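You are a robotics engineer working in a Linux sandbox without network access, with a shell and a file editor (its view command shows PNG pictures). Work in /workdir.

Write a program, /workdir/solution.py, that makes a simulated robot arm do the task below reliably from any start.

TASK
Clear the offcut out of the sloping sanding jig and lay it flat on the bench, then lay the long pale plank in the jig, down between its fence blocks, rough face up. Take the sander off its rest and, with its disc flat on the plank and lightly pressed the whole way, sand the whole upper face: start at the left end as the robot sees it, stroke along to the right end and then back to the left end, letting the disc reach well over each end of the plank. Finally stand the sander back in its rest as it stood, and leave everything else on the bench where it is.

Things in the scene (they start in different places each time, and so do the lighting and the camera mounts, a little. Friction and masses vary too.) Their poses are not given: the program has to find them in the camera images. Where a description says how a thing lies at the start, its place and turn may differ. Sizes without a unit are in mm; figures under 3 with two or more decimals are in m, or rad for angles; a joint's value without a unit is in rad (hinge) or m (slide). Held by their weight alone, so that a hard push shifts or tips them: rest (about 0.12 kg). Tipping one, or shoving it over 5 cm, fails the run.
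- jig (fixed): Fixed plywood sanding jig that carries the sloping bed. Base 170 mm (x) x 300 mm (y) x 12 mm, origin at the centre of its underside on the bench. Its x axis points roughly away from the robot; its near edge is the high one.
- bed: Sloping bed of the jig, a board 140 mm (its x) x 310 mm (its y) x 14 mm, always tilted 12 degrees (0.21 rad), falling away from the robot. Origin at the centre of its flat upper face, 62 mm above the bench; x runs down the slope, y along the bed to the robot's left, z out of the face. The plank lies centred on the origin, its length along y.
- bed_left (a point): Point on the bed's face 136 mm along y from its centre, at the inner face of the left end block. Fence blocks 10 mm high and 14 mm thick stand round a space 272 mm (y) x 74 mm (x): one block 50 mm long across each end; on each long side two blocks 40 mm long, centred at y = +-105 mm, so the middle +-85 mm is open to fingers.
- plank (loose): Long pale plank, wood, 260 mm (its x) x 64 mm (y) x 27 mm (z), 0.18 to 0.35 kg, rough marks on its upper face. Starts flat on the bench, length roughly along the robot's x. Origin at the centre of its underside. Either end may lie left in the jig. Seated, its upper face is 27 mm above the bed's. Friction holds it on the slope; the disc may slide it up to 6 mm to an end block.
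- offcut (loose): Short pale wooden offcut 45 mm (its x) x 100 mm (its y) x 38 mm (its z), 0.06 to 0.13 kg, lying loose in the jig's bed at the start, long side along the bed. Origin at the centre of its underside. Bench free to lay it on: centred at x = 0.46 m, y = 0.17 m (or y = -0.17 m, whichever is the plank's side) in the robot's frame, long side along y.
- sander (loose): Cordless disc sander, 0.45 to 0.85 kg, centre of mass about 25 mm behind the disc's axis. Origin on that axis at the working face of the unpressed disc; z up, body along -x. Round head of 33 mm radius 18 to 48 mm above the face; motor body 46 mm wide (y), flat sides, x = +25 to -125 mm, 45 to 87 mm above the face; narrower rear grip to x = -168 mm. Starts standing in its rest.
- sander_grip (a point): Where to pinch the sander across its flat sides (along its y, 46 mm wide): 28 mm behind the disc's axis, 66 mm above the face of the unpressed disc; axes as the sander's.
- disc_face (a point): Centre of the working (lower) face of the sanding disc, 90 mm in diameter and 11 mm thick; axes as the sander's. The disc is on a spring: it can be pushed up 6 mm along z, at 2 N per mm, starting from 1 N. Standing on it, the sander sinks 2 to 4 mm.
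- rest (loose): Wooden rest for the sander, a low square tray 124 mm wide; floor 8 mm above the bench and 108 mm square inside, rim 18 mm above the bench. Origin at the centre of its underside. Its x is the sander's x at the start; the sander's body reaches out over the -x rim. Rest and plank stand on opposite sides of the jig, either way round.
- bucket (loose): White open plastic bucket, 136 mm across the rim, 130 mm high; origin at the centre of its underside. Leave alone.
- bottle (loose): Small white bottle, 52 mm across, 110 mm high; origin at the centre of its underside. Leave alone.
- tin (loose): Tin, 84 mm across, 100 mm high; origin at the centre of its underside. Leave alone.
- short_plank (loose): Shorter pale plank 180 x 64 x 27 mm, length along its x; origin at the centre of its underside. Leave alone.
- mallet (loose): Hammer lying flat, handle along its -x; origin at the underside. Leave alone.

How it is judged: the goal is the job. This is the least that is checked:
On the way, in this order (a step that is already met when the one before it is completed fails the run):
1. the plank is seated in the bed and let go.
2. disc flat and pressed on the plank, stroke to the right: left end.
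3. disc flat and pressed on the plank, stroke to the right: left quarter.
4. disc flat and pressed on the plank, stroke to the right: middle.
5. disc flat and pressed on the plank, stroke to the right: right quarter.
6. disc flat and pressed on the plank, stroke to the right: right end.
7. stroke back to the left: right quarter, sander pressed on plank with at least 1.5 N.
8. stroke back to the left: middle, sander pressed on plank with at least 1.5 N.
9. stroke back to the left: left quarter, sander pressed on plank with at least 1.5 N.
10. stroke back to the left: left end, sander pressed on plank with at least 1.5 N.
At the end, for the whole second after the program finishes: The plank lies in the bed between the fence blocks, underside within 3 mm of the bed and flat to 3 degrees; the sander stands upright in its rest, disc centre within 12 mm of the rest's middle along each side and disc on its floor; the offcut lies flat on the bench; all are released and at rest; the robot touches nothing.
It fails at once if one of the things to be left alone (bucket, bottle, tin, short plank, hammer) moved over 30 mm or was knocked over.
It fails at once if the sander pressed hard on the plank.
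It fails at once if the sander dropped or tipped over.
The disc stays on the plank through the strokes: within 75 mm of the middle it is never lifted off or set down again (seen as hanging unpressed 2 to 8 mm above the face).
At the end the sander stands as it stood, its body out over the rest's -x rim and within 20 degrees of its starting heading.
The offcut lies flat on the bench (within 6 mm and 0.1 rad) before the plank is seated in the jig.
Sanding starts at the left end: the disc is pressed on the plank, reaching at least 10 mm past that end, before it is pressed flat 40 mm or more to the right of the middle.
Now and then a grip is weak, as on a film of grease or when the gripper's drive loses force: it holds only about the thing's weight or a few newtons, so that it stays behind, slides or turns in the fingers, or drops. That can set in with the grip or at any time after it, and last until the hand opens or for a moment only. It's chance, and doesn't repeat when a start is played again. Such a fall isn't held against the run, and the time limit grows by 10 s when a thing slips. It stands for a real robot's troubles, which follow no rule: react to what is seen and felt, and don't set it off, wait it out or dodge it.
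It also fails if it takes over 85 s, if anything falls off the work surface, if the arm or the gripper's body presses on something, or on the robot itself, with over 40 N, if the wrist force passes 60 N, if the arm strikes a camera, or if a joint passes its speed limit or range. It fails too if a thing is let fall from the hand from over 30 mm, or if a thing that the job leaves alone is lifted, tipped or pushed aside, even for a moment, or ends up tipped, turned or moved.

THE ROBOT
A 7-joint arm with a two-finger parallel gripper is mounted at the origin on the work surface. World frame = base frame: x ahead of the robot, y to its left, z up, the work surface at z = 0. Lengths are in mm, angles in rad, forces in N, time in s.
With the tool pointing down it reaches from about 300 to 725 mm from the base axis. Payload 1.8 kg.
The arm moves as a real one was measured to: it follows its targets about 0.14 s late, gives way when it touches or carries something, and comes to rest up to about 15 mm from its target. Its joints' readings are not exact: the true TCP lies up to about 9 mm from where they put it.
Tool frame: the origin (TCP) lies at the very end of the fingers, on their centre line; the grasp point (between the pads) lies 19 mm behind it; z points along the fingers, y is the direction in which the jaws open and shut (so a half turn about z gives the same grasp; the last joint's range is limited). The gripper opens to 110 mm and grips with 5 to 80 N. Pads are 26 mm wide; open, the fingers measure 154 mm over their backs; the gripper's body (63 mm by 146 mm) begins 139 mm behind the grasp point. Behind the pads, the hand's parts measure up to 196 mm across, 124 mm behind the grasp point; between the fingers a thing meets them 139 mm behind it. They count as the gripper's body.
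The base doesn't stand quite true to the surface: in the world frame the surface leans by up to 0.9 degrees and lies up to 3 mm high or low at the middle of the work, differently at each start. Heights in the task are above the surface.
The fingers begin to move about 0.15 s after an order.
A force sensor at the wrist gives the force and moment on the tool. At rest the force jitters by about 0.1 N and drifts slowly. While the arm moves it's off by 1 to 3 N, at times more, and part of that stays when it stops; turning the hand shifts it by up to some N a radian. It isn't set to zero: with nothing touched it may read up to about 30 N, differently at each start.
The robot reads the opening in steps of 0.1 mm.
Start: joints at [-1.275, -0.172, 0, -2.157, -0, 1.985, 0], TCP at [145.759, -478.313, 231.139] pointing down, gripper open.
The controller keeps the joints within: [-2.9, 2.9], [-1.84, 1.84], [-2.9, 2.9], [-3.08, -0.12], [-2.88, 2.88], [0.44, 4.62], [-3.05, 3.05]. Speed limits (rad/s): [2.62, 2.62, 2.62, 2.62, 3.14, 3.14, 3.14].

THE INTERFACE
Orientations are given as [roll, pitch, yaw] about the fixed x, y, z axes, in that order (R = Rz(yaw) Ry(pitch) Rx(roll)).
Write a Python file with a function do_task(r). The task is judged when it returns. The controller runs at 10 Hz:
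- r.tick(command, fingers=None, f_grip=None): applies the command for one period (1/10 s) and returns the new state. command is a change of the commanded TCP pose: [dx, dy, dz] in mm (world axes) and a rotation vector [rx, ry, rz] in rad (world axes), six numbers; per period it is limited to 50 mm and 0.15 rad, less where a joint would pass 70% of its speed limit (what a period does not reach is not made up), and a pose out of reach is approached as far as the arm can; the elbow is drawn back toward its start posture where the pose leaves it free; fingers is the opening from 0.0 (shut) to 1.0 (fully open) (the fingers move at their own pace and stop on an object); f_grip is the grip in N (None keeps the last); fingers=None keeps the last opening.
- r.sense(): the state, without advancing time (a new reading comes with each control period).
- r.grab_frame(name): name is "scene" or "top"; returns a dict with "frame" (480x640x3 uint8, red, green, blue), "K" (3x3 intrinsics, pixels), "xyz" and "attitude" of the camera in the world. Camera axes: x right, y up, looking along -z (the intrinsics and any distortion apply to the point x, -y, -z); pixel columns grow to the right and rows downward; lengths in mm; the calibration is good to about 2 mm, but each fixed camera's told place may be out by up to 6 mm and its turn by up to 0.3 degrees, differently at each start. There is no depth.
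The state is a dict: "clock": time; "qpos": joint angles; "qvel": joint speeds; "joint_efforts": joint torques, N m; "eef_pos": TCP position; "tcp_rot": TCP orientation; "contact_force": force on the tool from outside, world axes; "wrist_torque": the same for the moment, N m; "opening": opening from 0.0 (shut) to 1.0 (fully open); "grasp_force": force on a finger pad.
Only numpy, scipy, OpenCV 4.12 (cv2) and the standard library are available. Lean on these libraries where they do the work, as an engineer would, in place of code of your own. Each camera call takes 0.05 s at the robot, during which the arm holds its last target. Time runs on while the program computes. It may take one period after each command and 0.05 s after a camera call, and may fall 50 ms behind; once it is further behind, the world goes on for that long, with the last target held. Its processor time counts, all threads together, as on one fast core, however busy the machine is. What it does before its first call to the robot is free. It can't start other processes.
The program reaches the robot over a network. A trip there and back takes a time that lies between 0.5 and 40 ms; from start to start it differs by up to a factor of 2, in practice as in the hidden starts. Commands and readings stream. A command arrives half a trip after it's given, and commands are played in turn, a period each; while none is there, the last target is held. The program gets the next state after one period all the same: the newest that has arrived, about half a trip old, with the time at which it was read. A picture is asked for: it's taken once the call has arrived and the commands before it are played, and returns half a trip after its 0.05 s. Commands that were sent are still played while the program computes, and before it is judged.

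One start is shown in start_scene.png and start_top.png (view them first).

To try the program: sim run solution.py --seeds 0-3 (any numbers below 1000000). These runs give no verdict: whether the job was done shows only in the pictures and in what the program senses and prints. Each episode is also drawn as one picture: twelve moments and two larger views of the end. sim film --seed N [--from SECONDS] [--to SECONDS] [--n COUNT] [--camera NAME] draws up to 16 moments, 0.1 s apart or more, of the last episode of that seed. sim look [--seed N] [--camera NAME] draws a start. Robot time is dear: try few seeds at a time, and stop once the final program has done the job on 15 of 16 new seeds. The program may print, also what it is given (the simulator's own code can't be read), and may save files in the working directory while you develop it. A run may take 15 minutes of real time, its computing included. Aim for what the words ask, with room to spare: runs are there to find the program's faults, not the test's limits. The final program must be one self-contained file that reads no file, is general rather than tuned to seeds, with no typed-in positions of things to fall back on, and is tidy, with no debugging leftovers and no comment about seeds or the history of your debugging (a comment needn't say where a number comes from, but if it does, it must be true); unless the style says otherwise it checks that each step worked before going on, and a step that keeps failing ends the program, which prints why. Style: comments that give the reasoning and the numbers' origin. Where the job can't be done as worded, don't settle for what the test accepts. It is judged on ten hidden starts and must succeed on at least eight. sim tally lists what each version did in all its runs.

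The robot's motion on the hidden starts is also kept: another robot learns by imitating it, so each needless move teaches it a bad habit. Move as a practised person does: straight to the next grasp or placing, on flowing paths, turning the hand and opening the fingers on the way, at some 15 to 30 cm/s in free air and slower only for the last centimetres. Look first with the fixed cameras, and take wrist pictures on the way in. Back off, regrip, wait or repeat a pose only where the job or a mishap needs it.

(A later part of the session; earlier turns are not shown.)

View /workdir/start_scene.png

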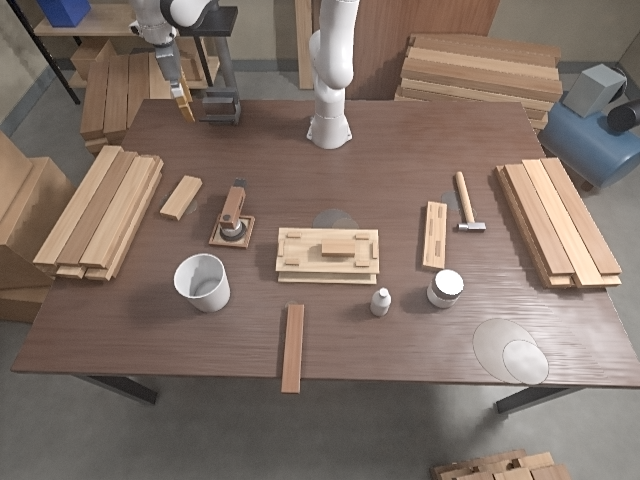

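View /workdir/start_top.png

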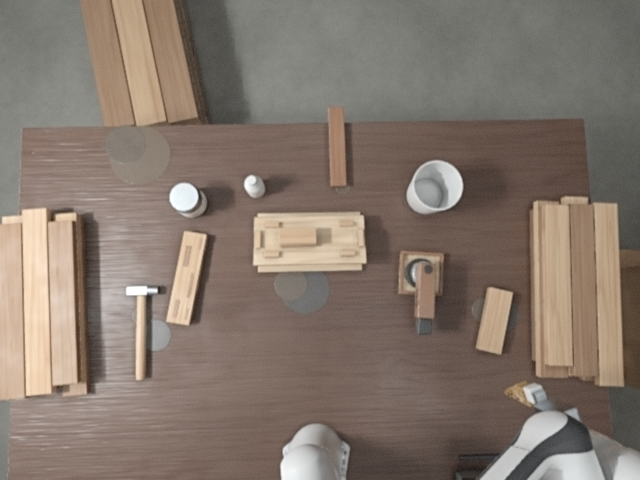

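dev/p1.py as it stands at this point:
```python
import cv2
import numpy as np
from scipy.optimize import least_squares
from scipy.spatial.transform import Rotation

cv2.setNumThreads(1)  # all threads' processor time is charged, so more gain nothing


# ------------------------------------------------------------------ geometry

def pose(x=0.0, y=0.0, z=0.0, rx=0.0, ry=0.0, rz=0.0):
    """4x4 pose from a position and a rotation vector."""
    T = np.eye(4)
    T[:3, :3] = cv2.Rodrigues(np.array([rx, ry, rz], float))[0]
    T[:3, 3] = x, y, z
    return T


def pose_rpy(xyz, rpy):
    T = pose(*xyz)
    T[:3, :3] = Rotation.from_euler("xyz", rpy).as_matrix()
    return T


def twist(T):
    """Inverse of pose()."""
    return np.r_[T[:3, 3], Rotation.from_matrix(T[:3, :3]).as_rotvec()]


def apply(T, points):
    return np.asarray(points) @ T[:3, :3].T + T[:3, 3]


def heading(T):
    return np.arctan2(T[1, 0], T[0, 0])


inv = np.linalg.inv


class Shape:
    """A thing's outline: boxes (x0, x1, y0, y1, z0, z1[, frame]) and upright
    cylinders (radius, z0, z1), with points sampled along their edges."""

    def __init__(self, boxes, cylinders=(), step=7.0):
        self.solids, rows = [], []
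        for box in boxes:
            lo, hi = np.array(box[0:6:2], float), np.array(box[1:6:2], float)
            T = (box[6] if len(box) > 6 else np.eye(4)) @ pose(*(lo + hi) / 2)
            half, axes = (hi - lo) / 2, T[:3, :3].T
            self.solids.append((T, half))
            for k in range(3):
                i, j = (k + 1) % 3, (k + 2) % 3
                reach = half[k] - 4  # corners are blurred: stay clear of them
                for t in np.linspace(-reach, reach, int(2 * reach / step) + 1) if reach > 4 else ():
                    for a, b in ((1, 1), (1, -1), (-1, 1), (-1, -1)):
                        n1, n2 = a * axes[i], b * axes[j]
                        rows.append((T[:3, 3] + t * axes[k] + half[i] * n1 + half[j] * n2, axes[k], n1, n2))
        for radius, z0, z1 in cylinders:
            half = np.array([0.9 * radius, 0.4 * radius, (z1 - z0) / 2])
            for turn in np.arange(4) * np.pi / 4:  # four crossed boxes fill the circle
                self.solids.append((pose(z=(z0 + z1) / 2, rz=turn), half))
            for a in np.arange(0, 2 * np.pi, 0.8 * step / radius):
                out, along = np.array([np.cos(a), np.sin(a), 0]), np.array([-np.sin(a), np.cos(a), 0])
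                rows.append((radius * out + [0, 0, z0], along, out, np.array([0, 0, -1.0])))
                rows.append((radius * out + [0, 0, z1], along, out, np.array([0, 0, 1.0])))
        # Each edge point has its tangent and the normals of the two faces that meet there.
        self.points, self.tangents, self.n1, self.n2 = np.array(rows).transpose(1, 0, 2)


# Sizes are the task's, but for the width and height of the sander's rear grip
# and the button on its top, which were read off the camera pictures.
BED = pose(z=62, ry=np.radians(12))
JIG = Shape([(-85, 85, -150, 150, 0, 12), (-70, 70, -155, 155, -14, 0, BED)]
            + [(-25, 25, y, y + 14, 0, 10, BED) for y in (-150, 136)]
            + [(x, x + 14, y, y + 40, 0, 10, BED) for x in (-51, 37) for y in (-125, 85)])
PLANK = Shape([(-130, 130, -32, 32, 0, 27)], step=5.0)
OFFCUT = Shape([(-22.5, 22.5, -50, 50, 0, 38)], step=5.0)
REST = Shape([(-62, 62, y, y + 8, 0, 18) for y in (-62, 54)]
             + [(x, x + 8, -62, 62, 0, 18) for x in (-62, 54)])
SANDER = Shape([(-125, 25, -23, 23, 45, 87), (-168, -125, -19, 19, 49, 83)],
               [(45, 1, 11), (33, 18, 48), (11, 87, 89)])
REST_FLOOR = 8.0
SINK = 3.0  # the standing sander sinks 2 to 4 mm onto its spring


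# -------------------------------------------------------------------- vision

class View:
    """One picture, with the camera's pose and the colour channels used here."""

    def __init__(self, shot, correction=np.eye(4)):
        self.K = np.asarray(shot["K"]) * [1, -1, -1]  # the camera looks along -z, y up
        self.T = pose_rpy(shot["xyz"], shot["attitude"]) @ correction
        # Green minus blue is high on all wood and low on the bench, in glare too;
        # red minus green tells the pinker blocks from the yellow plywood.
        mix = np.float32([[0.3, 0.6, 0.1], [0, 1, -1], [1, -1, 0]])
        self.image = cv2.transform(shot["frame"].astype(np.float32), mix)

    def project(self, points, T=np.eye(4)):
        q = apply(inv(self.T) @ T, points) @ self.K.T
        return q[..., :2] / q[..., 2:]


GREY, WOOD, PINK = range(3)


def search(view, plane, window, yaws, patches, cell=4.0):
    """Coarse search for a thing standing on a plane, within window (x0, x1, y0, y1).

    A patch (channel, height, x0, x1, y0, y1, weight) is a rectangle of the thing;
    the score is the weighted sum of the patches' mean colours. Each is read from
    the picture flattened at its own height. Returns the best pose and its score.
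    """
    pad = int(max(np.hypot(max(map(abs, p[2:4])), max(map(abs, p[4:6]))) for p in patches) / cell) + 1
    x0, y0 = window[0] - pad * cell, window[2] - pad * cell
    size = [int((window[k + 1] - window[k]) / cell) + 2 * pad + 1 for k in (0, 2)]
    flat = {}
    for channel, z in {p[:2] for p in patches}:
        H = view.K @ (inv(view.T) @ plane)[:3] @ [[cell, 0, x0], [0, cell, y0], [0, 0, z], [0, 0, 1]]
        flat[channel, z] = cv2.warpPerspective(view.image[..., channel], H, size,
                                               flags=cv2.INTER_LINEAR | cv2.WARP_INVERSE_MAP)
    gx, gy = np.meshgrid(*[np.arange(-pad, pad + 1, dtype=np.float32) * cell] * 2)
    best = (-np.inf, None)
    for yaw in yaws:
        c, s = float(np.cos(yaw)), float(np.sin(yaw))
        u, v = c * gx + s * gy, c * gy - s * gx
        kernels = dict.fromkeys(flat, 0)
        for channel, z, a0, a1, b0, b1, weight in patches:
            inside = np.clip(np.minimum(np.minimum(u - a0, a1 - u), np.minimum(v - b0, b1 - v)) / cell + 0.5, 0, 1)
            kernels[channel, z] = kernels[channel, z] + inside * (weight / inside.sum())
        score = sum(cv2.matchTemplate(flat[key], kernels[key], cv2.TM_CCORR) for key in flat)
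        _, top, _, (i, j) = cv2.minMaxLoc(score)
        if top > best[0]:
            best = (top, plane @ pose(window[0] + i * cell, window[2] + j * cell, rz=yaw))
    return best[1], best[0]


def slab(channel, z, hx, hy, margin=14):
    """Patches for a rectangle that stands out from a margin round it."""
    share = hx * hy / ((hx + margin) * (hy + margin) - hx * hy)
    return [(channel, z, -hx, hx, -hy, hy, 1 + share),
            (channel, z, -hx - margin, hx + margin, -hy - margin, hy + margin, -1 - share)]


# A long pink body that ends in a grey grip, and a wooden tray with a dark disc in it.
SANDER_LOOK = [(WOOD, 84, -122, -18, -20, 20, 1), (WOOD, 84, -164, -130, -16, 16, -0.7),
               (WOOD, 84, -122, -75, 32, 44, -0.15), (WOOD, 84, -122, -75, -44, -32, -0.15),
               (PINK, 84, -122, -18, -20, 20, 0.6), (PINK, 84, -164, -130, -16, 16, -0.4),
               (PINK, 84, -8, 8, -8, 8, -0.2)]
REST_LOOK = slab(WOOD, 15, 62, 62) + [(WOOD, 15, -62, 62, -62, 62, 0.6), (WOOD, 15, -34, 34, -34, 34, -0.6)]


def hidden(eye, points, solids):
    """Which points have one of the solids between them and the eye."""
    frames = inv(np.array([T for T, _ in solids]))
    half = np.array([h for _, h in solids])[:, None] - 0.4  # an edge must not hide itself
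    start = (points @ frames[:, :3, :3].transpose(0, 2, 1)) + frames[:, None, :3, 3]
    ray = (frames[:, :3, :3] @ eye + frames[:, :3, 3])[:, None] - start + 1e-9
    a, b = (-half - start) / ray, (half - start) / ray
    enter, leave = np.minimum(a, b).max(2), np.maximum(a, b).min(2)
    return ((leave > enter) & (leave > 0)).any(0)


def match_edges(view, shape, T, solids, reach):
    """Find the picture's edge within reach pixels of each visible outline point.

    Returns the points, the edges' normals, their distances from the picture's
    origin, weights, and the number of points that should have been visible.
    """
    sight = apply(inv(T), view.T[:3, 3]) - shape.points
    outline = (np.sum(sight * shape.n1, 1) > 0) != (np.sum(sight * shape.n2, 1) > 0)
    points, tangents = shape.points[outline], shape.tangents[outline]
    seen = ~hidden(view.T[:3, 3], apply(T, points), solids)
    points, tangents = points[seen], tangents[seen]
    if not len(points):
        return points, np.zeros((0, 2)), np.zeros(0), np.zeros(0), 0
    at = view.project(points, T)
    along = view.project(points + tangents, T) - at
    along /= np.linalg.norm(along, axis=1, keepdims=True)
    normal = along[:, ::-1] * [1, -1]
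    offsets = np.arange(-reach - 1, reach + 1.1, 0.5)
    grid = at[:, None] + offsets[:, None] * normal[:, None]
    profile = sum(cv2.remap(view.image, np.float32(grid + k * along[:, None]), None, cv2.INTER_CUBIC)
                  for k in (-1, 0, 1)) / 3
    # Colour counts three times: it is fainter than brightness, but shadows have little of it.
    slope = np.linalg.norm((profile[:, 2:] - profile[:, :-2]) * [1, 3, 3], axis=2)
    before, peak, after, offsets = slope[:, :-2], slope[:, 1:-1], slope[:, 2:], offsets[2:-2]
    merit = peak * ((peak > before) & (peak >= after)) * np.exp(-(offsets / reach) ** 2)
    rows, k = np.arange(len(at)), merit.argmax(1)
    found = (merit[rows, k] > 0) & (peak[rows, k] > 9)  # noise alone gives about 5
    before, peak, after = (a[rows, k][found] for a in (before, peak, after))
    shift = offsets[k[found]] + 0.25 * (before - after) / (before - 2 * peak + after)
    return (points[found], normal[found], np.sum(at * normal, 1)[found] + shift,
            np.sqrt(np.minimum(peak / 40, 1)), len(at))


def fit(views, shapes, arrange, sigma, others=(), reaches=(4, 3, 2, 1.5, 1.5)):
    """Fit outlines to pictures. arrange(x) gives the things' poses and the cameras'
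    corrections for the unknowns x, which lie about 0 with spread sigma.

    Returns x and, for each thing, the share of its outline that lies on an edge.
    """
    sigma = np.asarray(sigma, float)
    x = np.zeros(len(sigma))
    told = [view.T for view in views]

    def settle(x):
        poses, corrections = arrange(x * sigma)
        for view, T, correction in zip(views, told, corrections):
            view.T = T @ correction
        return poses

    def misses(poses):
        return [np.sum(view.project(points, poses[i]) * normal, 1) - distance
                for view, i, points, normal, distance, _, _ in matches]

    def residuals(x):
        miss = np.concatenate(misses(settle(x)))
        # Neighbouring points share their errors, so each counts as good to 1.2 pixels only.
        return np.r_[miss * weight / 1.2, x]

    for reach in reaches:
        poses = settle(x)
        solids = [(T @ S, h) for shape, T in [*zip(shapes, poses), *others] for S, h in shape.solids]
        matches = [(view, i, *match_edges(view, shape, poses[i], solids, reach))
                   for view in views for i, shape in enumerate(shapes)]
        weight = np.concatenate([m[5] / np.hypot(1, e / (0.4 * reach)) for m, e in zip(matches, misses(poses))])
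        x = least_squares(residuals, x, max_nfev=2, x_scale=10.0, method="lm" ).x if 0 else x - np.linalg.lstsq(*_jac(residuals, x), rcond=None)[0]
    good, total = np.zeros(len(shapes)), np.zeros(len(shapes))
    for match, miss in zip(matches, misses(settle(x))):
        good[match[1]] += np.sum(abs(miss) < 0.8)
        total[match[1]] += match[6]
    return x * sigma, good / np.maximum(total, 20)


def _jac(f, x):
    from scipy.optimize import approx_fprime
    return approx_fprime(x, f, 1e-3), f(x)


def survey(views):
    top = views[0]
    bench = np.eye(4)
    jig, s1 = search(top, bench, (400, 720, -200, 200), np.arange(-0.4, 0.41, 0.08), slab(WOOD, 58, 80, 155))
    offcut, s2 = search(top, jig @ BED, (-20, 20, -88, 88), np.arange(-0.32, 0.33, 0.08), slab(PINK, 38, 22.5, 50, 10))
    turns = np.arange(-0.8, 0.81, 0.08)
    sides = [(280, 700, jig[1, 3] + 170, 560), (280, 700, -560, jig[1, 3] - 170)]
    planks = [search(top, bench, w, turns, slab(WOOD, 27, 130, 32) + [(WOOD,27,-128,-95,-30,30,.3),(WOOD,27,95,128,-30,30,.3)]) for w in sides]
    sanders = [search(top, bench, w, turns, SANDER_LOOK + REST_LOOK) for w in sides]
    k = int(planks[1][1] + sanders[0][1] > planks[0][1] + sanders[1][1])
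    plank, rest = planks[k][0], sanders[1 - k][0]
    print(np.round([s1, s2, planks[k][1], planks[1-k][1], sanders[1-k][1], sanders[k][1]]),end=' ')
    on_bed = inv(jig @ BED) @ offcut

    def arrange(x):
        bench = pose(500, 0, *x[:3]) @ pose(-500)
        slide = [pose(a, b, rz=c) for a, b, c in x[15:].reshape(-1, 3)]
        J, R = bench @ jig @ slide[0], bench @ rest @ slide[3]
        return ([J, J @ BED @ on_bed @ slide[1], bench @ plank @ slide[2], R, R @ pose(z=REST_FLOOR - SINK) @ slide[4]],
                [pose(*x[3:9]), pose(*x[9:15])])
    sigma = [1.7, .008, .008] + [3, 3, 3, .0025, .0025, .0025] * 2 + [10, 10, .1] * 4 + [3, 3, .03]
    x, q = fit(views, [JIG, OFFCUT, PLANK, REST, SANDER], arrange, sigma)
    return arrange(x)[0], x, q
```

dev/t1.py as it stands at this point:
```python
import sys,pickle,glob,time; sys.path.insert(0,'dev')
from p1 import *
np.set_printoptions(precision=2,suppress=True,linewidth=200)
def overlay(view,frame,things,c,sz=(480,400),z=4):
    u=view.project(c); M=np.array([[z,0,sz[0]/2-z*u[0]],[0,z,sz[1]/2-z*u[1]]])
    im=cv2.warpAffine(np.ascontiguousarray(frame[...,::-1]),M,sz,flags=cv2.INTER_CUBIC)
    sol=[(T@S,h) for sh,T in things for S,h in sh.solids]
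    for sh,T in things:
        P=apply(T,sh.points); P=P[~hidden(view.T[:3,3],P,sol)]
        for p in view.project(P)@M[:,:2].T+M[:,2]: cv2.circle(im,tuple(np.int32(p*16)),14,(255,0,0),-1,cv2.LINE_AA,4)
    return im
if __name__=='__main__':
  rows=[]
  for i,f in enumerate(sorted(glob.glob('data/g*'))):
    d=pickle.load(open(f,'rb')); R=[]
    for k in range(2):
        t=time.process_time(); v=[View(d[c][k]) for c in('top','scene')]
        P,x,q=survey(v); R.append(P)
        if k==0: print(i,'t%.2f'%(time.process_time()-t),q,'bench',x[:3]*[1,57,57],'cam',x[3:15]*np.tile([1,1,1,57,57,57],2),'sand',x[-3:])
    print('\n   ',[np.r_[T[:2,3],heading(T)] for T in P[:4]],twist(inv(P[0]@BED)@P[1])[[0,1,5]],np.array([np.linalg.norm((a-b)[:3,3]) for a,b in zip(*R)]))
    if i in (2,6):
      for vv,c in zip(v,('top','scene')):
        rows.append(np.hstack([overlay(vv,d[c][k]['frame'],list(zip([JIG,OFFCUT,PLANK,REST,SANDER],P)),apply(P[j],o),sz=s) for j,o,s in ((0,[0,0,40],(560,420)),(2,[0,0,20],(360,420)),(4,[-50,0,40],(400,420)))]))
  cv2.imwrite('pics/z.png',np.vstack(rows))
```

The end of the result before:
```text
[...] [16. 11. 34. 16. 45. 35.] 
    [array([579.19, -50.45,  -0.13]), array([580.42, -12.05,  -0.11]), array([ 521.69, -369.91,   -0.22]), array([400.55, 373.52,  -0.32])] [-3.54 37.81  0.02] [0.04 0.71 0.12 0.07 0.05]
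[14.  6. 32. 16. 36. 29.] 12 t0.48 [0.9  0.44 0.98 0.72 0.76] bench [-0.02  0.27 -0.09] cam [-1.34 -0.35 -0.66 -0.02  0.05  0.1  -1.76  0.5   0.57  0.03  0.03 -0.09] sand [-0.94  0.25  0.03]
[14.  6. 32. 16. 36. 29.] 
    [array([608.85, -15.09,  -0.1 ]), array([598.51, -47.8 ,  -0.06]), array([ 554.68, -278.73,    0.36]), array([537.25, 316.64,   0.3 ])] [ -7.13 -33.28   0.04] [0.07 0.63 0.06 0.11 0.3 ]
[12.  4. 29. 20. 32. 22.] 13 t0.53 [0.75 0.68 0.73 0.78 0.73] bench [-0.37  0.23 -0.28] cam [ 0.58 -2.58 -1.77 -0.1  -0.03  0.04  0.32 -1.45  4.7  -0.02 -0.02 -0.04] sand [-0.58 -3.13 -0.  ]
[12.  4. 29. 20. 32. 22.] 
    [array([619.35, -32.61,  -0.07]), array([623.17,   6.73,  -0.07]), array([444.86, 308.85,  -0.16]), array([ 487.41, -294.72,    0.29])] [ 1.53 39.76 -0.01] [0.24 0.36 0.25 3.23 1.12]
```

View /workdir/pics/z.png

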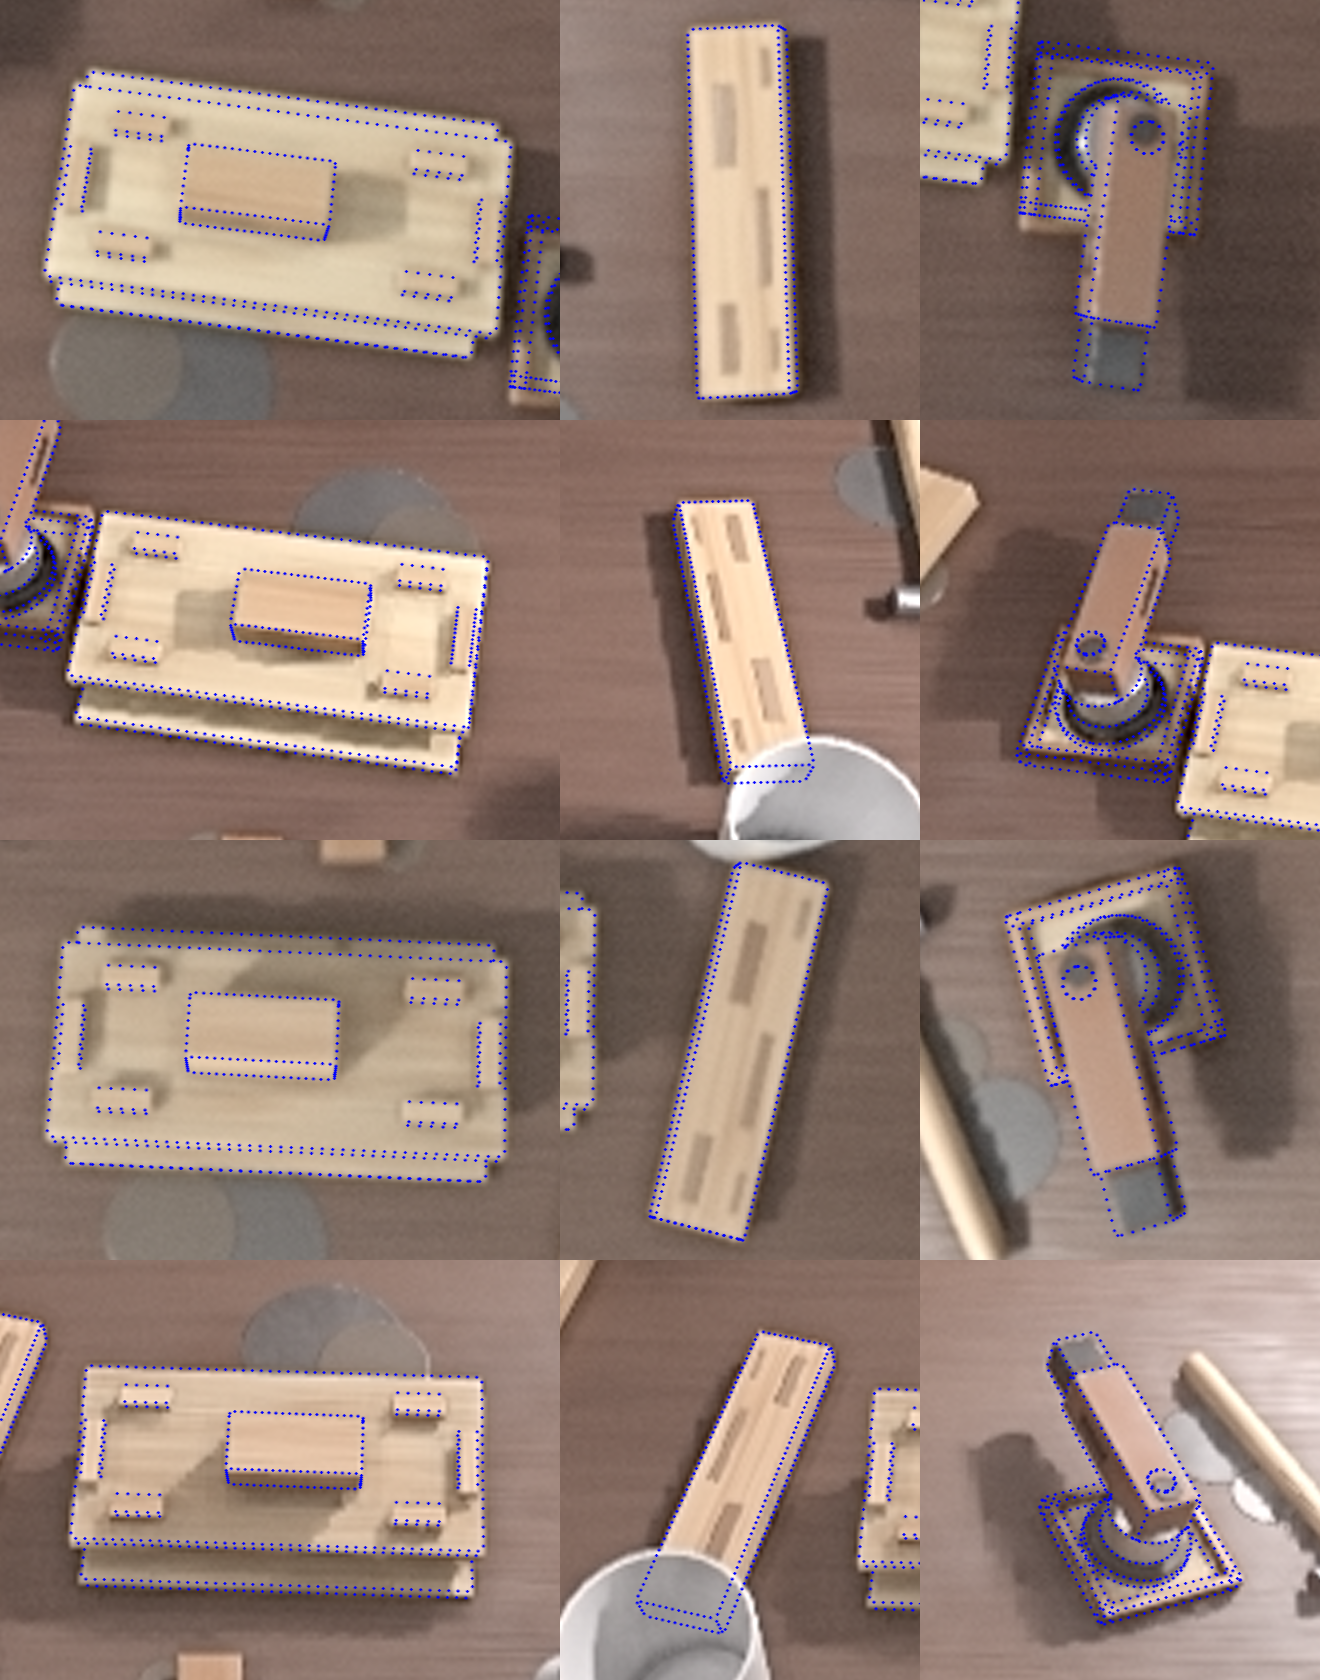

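```bash
cd /workdir; python - <<'E'
s=open('dev/p1.py').read()
a=s.index('def match_edges'); b=s.index('def survey')
new='''def match_edges(view, shape, T, solids, play):
    """Find the picture's edge at each visible outline point of a thing expected at T.

    With play > 0, the outline is first shifted (up to play pixels) and turned as a
    whole onto the strongest edges, so that no side settles on a neighbouring edge.
    Returns the points, the edges' normals, their distances from the picture's
    origin, weights, and the number of points that should have been visible.
    """
    sight = apply(inv(T), view.T[:3, 3]) - shape.points
    faces = (np.sum(sight * shape.n1, 1) > 0).astype(int) + (np.sum(sight * shape.n2, 1) > 0)
    seen = np.flatnonzero(faces > 0 if play else faces == 1)
    seen = seen[~hidden(view.T[:3, 3], apply(T, shape.points[seen]), solids)]
    if len(seen) < 5:
        return np.zeros((0, 3)), np.zeros((0, 2)), np.zeros(0), np.zeros(0), 0
    points, rows = shape.points[seen], np.arange(len(seen))
    at = view.project(points, T)
    along = view.project(points + shape.tangents[seen], T) - at
    along /= np.linalg.norm(along, axis=1, keepdims=True)
    normal = along[:, ::-1] * [1, -1]
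    span = 2 * play + 3
    offsets = np.arange(-span, span + 0.1, 0.5)
    grid = at[:, None] + offsets[:, None] * normal[:, None]
    profile = sum(cv2.remap(view.image, np.float32(grid + k * along[:, None]), None, cv2.INTER_CUBIC)
                  for k in (-1, 0, 1)) / 3
    # Colour counts three times: it is fainter than brightness, but shadows have little of it.
    slope = np.linalg.norm((profile[:, 2:] - profile[:, :-2]) * [1, 3, 3], axis=2)
    before, peak, after, offsets = slope[:, :-2], slope[:, 1:-1], slope[:, 2:], offsets[2:-2]
    expected = np.zeros(len(at))
    if play:
        arm = at - at.mean(0)
        lever = (arm[:, 0] * normal[:, 1] - arm[:, 1] * normal[:, 0]) / np.linalg.norm(arm, axis=1).max()
        steps = np.arange(-play, play + 0.1, 0.75)
        tries = np.stack(np.meshgrid(steps, steps, np.arange(-2.0, 2.1)), -1).reshape(-1, 3)
        moves = tries @ np.c_[normal, lever].T
        index = np.clip((2 * (moves - offsets[0]) + 0.5).astype(int), 0, len(offsets) - 1)
        expected = moves[np.sqrt(peak)[rows, index].sum(1).argmax()]
    away = abs(offsets - expected[:, None])
    merit = peak * ((peak > before) & (peak >= after) & (away <= 1.5)) * np.exp(-away ** 2 / 2)
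    k = merit.argmax(1)
    # Noise alone gives slopes of about 5. Creases between two visible faces are often too faint to trust.
    found = (merit[rows, k] > 0) & (peak[rows, k] > 9) & (faces[seen] == 1)
    before, peak, after = (a[rows, k][found] for a in (before, peak, after))
    shift = offsets[k[found]] + 0.25 * (before - after) / (before - 2 * peak + after)
    return (points[found], normal[found], np.sum(at * normal, 1)[found] + shift,
            np.sqrt(np.minimum(peak / 40, 1)), np.sum(faces[seen] == 1))


def fit(views, shapes, arrange, sigma, others=(), play=4.5):
    """Fit outlines to pictures. arrange(x) gives the things' poses and the cameras'
    corrections for the unknowns x, which lie about 0 with spread sigma.

    Returns x and, for each thing, the share of its outline that lies on an edge.
    """
    sigma = np.asarray(sigma, float)
    x = np.zeros(len(sigma))
    told = [view.T for view in views]

    def settle(x):
        poses, corrections = arrange(x * sigma)
        for view, T, correction in zip(views, told, corrections):
            view.T = T @ correction
        return poses

    def misses(poses):
        return [np.sum(view.project(points, poses[i]) * normal, 1) - distance
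                for view, i, points, normal, distance, _, _ in matches]

    def residuals(x):
        # Neighbouring points share their errors, so each counts as good to 1.2 pixels only.
        return np.r_[np.concatenate(misses(settle(x))) * weight / 1.2, x]

    for play in (play, 0, 0, 0):
        poses = settle(x)
        solids = [(T @ S, h) for shape, T in [*zip(shapes, poses), *others] for S, h in shape.solids]
        matches = [(view, i, *match_edges(view, shape, poses[i], solids, play))
                   for view in views for i, shape in enumerate(shapes)]
        weight = np.concatenate([m[5] / np.hypot(1, 0 if play else e / 0.6) for m, e in zip(matches, misses(poses))])
        x = x - np.linalg.lstsq(approx_fprime(x, residuals, 1e-3), residuals(x), rcond=None)[0]
    good, total = np.zeros(len(shapes)), np.zeros(len(shapes))
    for match, miss in zip(matches, misses(settle(x))):
        good[match[1]] += np.sum(abs(miss) < 0.8)
        total[match[1]] += match[6]
    return x * sigma, good / np.maximum(total, 20)


'''
s=s[:a]+new+s[b:]
s=s.replace('import least_squares','import approx_fprime')
s=s.replace('def search(view,','def search(views,')
s=s.replace('''    flat = {}
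    for channel, z in {p[:2] for p in patches}:
        H = view.K @ (inv(view.T) @ plane)[:3] @ [[cell, 0, x0], [0, cell, y0], [0, 0, z], [0, 0, 1]]
        flat[channel, z] = cv2.warpPerspective(view.image[..., channel], H, size,
                                               flags=cv2.INTER_LINEAR | cv2.WARP_INVERSE_MAP)
''','''
    def flatten(view, channel, z):
        H = view.K @ (inv(view.T) @ plane)[:3] @ [[cell, 0, x0], [0, cell, y0], [0, 0, z], [0, 0, 1]]
        return cv2.warpPerspective(view.image[..., channel], H, size, flags=cv2.INTER_LINEAR | cv2.WARP_INVERSE_MAP)

    flat = {key: sum(flatten(view, *key) for view in views) / len(views) for key in {p[:2] for p in patches}}
''')
s=s.replace('top = views[0]','top = views[:1]').replace('search(top, jig @','search(views, jig @').replace('search(top, bench, w, turns, SANDER','search(views, bench, w, turns, SANDER').replace('search(top, bench, (400','search(views, bench, (400').replace('slab(WOOD, 58, 80, 155)','slab(WOOD, 45, 80, 155)')
open('dev/p1.py','w').write(s)
E
sed -i 's/if i in (2,6)/if i in (2,8)/' dev/t1.py; OMP_NUM_THREADS=1 python dev/t1.py
```

View /workdir/pics/z.png

```text
[16.  8. 36. 20. 43. 28.] 0 t0.48 [0.85 0.71 0.9  0.9  0.69] bench [-0.31 -0.02  0.57] cam [ 1.92  0.33 -0.79  0.08 -0.06  0.03  2.51  1.86  0.83  0.1  -0.1  -0.04] sand [-3.96 -1.09 -0.  ]
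[16.  8. 36. 20. 43. 28.] 
    [array([566.75,  79.97,   0.13]), array([569.36,  74.35,   0.13]), array([ 469.05, -282.88,    0.11]), array([420.25, 346.3 ,  -0.18])] [ 1.28 -5.85  0.01] [0.04 0.11 0.09 0.04 0.16]
[10.  5. 28. 18. 30. 21.] 1 t0.45 [0.9  0.74 0.97 0.76 0.78] bench [ 1.75  0.25 -0.33] cam [ 0.02 -3.15 -2.28 -0.16  0.04  0.09  0.58 -4.36 -0.7  -0.18 -0.02 -0.11] sand [ 3.28  0.54 -0.01]
[10.  5. 28. 18. 30. 21.] 
    [array([564.91, -24.7 ,  -0.14]), array([571.26,  11.17,  -0.15]), array([ 425.33, -326.24,    0.03]), array([489.87, 360.69,   0.2 ])] [ 1.73 36.73 -0.01] [0.02 0.06 0.04 0.17 0.08]
[13.  8. 33. 22. 35. 25.] 2 t0.46 [0.84 0.76 0.74 0.48 0.72] bench [-0.17  0.41 -0.65] cam [-0.54 -3.53 -5.53 -0.19  0.1   0.05 -1.03 -0.15  7.61  0.03  0.1  -0.11] sand [ 4.22 -2.25 -0.02]
[13.  8. 33. 22. 35. 25.] 
    [array([573.73, -49.86,  -0.11]), array([577.38, -31.68,  -0.1 ]), array([501.82, 303.94,   0.07]), array([ 498.65, -283.18,   -0.08])] [ 2.26 19.    0.01] [0.06 0.35 0.05 0.15 0.04]
[14.  5. 33. 19. 41. 23.] 3 t0.43 [0.86 0.88 0.99 0.72 0.77] bench [-0.97 -0.13 -1.  ] cam [-0.8  -1.23 -1.25 -0.1   0.08  0.04 -0.82  1.25  4.32  0.12  0.02 -0.05] sand [-1.41  1.04 -0.02]
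[14.  5. 33. 19. 41. 23.] 
    [array([611.71, -31.34,   0.02]), array([612.85, -37.79,   0.03]), array([ 478.89, -279.  ,   -0.07]), array([428.53, 288.27,   0.22])] [ 2.1  -6.62  0.01] [0.01 0.05 0.09 0.13 0.16]
[12.  4. 32. 21. 36. 22.] 4 t0.46 [0.79 0.6  0.8  0.86 0.7 ] bench [ 0.17  0.68 -0.19] cam [ 0.35 -0.51  0.67  0.01 -0.05  0.13  0.43 -0.69 -0.96  0.02 -0.07 -0.13] sand [-0.96 -0.81 -0.04]
[12.  4. 32. 21. 36. 22.] 
    [array([620.13, -12.07,  -0.06]), array([621.36, -23.69,  -0.04]), array([446.47, 359.79,   0.16]), array([ 543.03, -315.22,    0.35])] [  2.14 -10.75   0.02] [0.05 0.1  0.2  0.16 0.26]
[13.  7. 32. 20. 34. 23.] 5 t0.62 [0.85 0.71 0.79 0.9  0.73] bench [ 0.53  0.12 -0.25] cam [-0.22 -0.05  2.08 -0.05  0.02  0.11 -0.45 -1.7  -3.36 -0.09 -0.04 -0.1 ] sand [3.21 2.65 0.01]
[13.  7. 32. 20. 34. 23.] 
    [array([615.15,   2.37,  -0.12]), array([615.96,  -9.24,  -0.11]), array([469.31, 370.63,   0.24]), array([ 483.4 , -339.98,    0.43])] [  2.51 -11.25   0.01] [0.07 0.09 0.15 0.18 0.18]
[11.  4. 28. 16. 33. 22.] 6 t0.48 [0.86 0.87 0.89 0.66 0.78] bench [ 0.23  0.02 -0.05] cam [-0.06 -0.43 -1.08 -0.02  0.07  0.02 -0.16  1.14 -0.27  0.05  0.05 -0.05] sand [-11.95  -2.    -0.01]
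[11.  4. 28. 16. 33. 22.] 
    [array([588.38, -17.04,  -0.03]), array([590.63,  -5.36,  -0.05]), array([ 556.61, -281.38,   -0.23]), array([451.31, 369.45,   0.3 ])] [ 1.99 11.76 -0.02] [0.03 0.04 0.07 0.11 0.07]
[12.  7. 29. 17. 39. 17.] 7 t0.54 [0.88 0.67 0.96 0.78 0.82] bench [-0.47 -0.27 -0.37] cam [-0.33  0.28 -1.88 -0.01  0.02  0.   -0.16  2.36  2.4   0.12 -0.02  0.01] sand [-1.42  0.17  0.01]
[12.  7. 29. 17. 39. 17.] 
    [array([608.85, -11.23,   0.08]), array([612.24, -21.22,   0.07]), array([ 500.97, -306.84,   -0.16]), array([495.8 , 258.67,   0.28])] [  3.   -10.56  -0.01] [0.04 0.27 0.1  0.18 0.07]
[11.  3. 31. 22. 33. 21.] 8 t0.56 [0.88 0.78 0.6  0.84 0.71] bench [ 0.12  0.3  -0.71] cam [-0.72 -1.16 -0.21 -0.11  0.05 -0.01 -1.05 -0.91  0.5  -0.03  0.09 -0.01] sand [4.03 0.26 0.03]
[11.  3. 31. 22. 33. 21.] 
    [array([584.07,  16.51,  -0.08]), array([587.44,  48.83,  -0.05]), array([482.87, 309.7 ,  -0.21]), array([ 546.77, -360.35,    0.01])] [ 1.68 32.87  0.03] [0.13 0.44 0.34 0.17 0.08]
[12. 12. 30. 17. 42. 19.] 9 t0.52 [0.81 0.96 1.   0.77 0.72] bench [ 0.6  -0.17  0.51] cam [-0.31 -2.45 -2.67 -0.06  0.07  0.07 -0.24 -2.56  2.88 -0.11 -0.   -0.07] sand [-1.68  1.99  0.03]
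[12. 12. 30. 17. 42. 19.] 
    [array([571.63, -48.56,   0.08]), array([568.15, -11.64,   0.06]), array([ 518.62, -309.18,    0.11]), array([476.47, 337.03,   0.44])] [-1.25 36.95 -0.01] [0.06 0.1  0.02 0.16 0.15]
[14.  7. 27. 16. 41. 21.] 10 t0.53 [0.81 0.71 0.84 0.84 0.73] bench [-0.25 -0.42 -0.42] cam [ 0.14 -0.81 -1.84  0.01 -0.04  0.06  0.41  0.75  2.69  0.11 -0.13 -0.01] sand [-0.94  3.81 -0.02]
[14.  7. 27. 16. 42. 21.] 
    [array([612.44,  28.2 ,  -0.09]), array([610.43,   3.65,  -0.09]), array([ 473.1 , -284.28,   -0.16]), array([465.49, 370.76,  -0.08])] [  0.85 -25.01   0.  ] [0.09 0.07 0.2  0.19 0.17]
[13. 10. 34. 16. 45. 27.] 11 t0.52 [0.81 0.89 0.94 0.76 0.74] bench [-1.24 -0.48 -0.49] cam [ 1.13 -0.27  0.77 -0.03 -0.01  0.01  0.88  1.12  2.98  0.08 -0.05 -0.02] sand [ 1.31 -0.2  -0.  ]
[13. 10. 34. 16. 45. 27.] 
    [array([578.84, -50.59,  -0.13]), array([585.04, -12.49,  -0.13]), array([ 521.91, -370.18,   -0.22]), array([400.47, 373.55,  -0.32])] [ 1.97 38.12  0.  ] [0.02 0.02 0.07 0.09 0.03]
[12.  6. 32. 16. 37. 24.] 12 t0.54 [0.9  0.72 0.98 0.72 0.81] bench [-0.23  0.17 -0.19] cam [-1.38 -0.21  0.19 -0.03  0.06  0.1  -1.6   0.78  0.18  0.04  0.02 -0.1 ] sand [-2.16  0.02  0.03]
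[12.  6. 32. 16. 37. 24.] 
    [array([608.57, -14.82,  -0.1 ]), array([607.08, -48.09,  -0.11]), array([ 554.35, -278.49,    0.36]), array([536.92, 317.09,   0.3 ])] [  2.02 -32.97  -0.01] [0.21 0.31 0.48 0.99 0.48]
[ 9.  5. 29. 20. 32. 19.] 13 t0.45 [0.77 0.66 0.72 0.83 0.7 ] bench [-0.38  0.03 -0.21] cam [ 0.56 -2.88 -0.92 -0.13 -0.03  0.    0.36 -1.27  3.63 -0.03 -0.02  0.  ] sand [-0.05 -3.5  -0.  ]
[ 9.  5. 29. 20. 32. 19.] 
    [array([618.67, -32.94,  -0.07]), array([622.98,   6.39,  -0.07]), array([444.17, 308.43,  -0.15]), array([ 482.15, -296.4 ,    0.28])] [ 1.99 39.59 -0.  ] [0.05 0.06 0.12 0.19 0.21]
```

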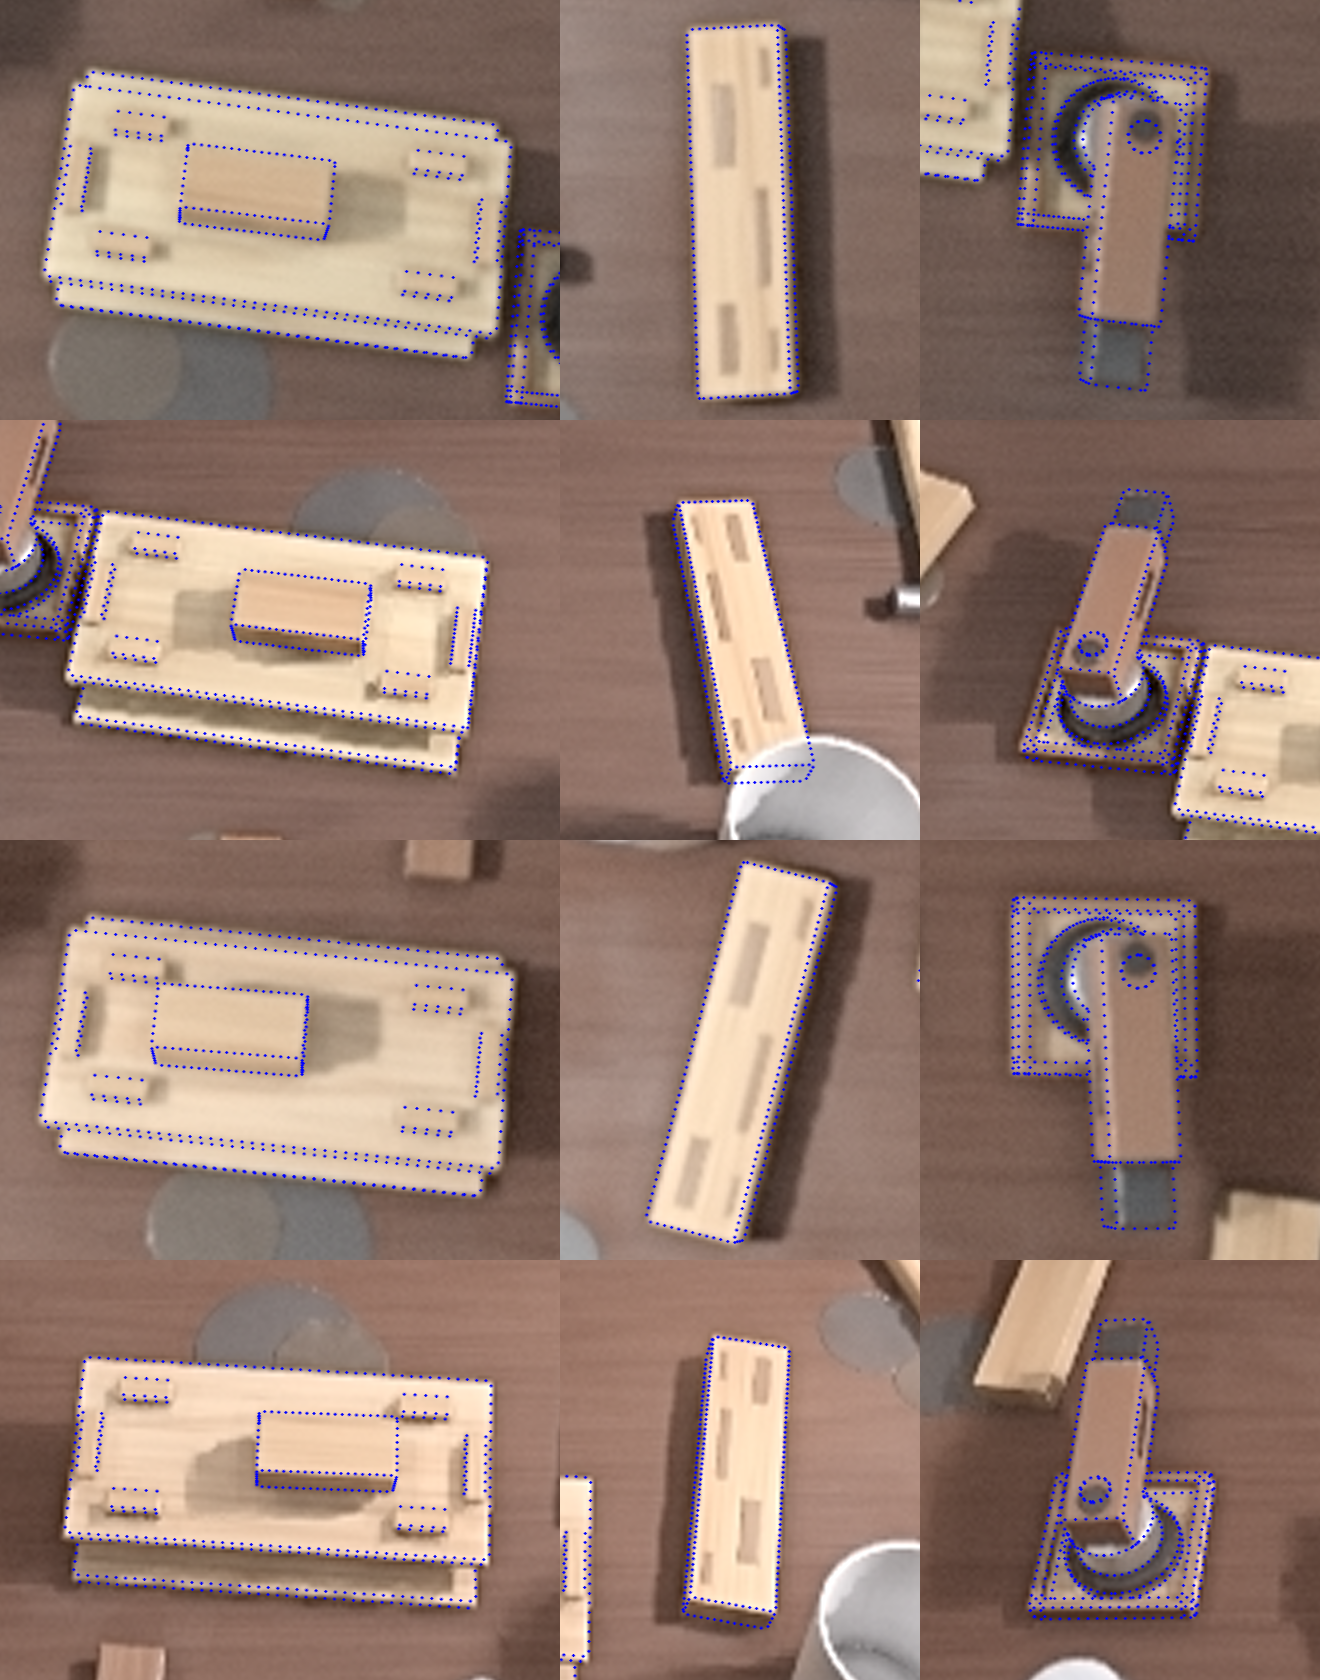

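```bash
cd /workdir; cat > dev/t2.py <<'E'
import sys,pickle,glob,time; sys.path.insert(0,'dev')
from t1 import *
G=sorted(glob.glob('data/g*'))
HAND=Shape([(-31.5,31.5,-73,73,-230,-158)],step=5.)
WR=Shape([],[(45,-400,-230)])
rows=[]
for f in sorted(glob.glob('data/probe*')):
    log,fr=pickle.load(open(f,'rb'))
    d=[d for d in (pickle.load(open(g,'rb')) for g in G) if np.allclose(d['top'][0]['xyz'],fr[0][1]['xyz'])][0]
    v=[View(d[c][0]) for c in('top','scene')]; P,x,q=survey(v); print()
    ims=[]
    for s,top,sc in fr:
        T=pose_rpy(s['eef_pos'],s['tcp_rot']); vv=View(sc,pose(*x[9:15]))
        y,q=fit([vv],[HAND],lambda y:([pose(y[0],y[1])@T],[np.eye(4)]),[5,5],[(WR,T)])
        print(s['eef_pos'].round(),s['tcp_rot'][1:],y,q)
        ims.append(overlay(vv,sc['frame'],[(HAND,pose(*y)@T)],apply(T,[0,0,-130]),sz=(400,440)))
    rows.append(np.hstack([ims[i] for i in (0,1,3,4)])); rows.append(np.hstack([ims[i] for i in (2,5,9,10)]))
cv2.imwrite('pics/z.png',np.vstack(rows))
E
python dev/t2.py
```

View /workdir/pics/z.png

```text
[10.  5. 28. 18. 30. 21.] 
[ 445. -195.  199.] [ 0.01 -1.56] [ 2.61 -4.88] [0.47]
[589.  -3. 155.] [-0.01 -1.56] [ 0.39 -9.21] [0.55]
[589. 115. 156.] [-0.01 -1.56] [1.16 0.74] [0.41]
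[ 588. -114.  156.] [ 0.   -1.59] [-0.25 -7.45] [0.43]
[456. 168.  94.] [-0.01 -1.55] [-0.48 -9.71] [0.45]
[448. 298. 147.] [-0.   -0.02] [-4.7  -2.78] [0.69]
[447. 298. 143.] [ 0.   -0.02] [-4.81 -2.43] [0.68]
[446. 297. 139.] [ 0.01 -0.02] [-4.83 -2.87] [0.59]
[450. 296. 138.] [ 0.01 -0.02] [-4.83 -3.03] [0.6]
[588.   1. 176.] [ 0.2  -0.01] [-6.58 -1.7 ] [0.55]
[ 454. -302.  144.] [ 0.02 -0.01] [-7.34 -1.39] [0.53]
[16.  8. 36. 20. 43. 28.] 
[ 445. -195.  199.] [ 0.01 -1.56] [ 2.56 -2.29] [0.57]
[589.  -3. 155.] [-0.01 -1.56] [ 0.54 -6.25] [0.68]
[589. 115. 156.] [-0.01 -1.56] [4.81 8.01] [0.55]
[ 588. -114.  156.] [ 0.   -1.59] [-0.63  1.24] [0.48]
[456. 168.  94.] [-0.01 -1.55] [1.72 9.01] [0.51]
[448. 298. 147.] [-0.   -0.02] [-5.17 -1.27] [0.66]
[447. 298. 143.] [ 0.   -0.02] [-5.8  -1.05] [0.6]
[446. 297. 139.] [ 0.01 -0.02] [-6.  -1.2] [0.64]
[450. 296. 138.] [ 0.01 -0.02] [-6.3  -0.86] [0.69]
[588.   1. 176.] [ 0.2  -0.01] [-7.14  0.94] [0.55]
[ 454. -302.  144.] [ 0.02 -0.01] [-6.84  3.48] [0.51]
```

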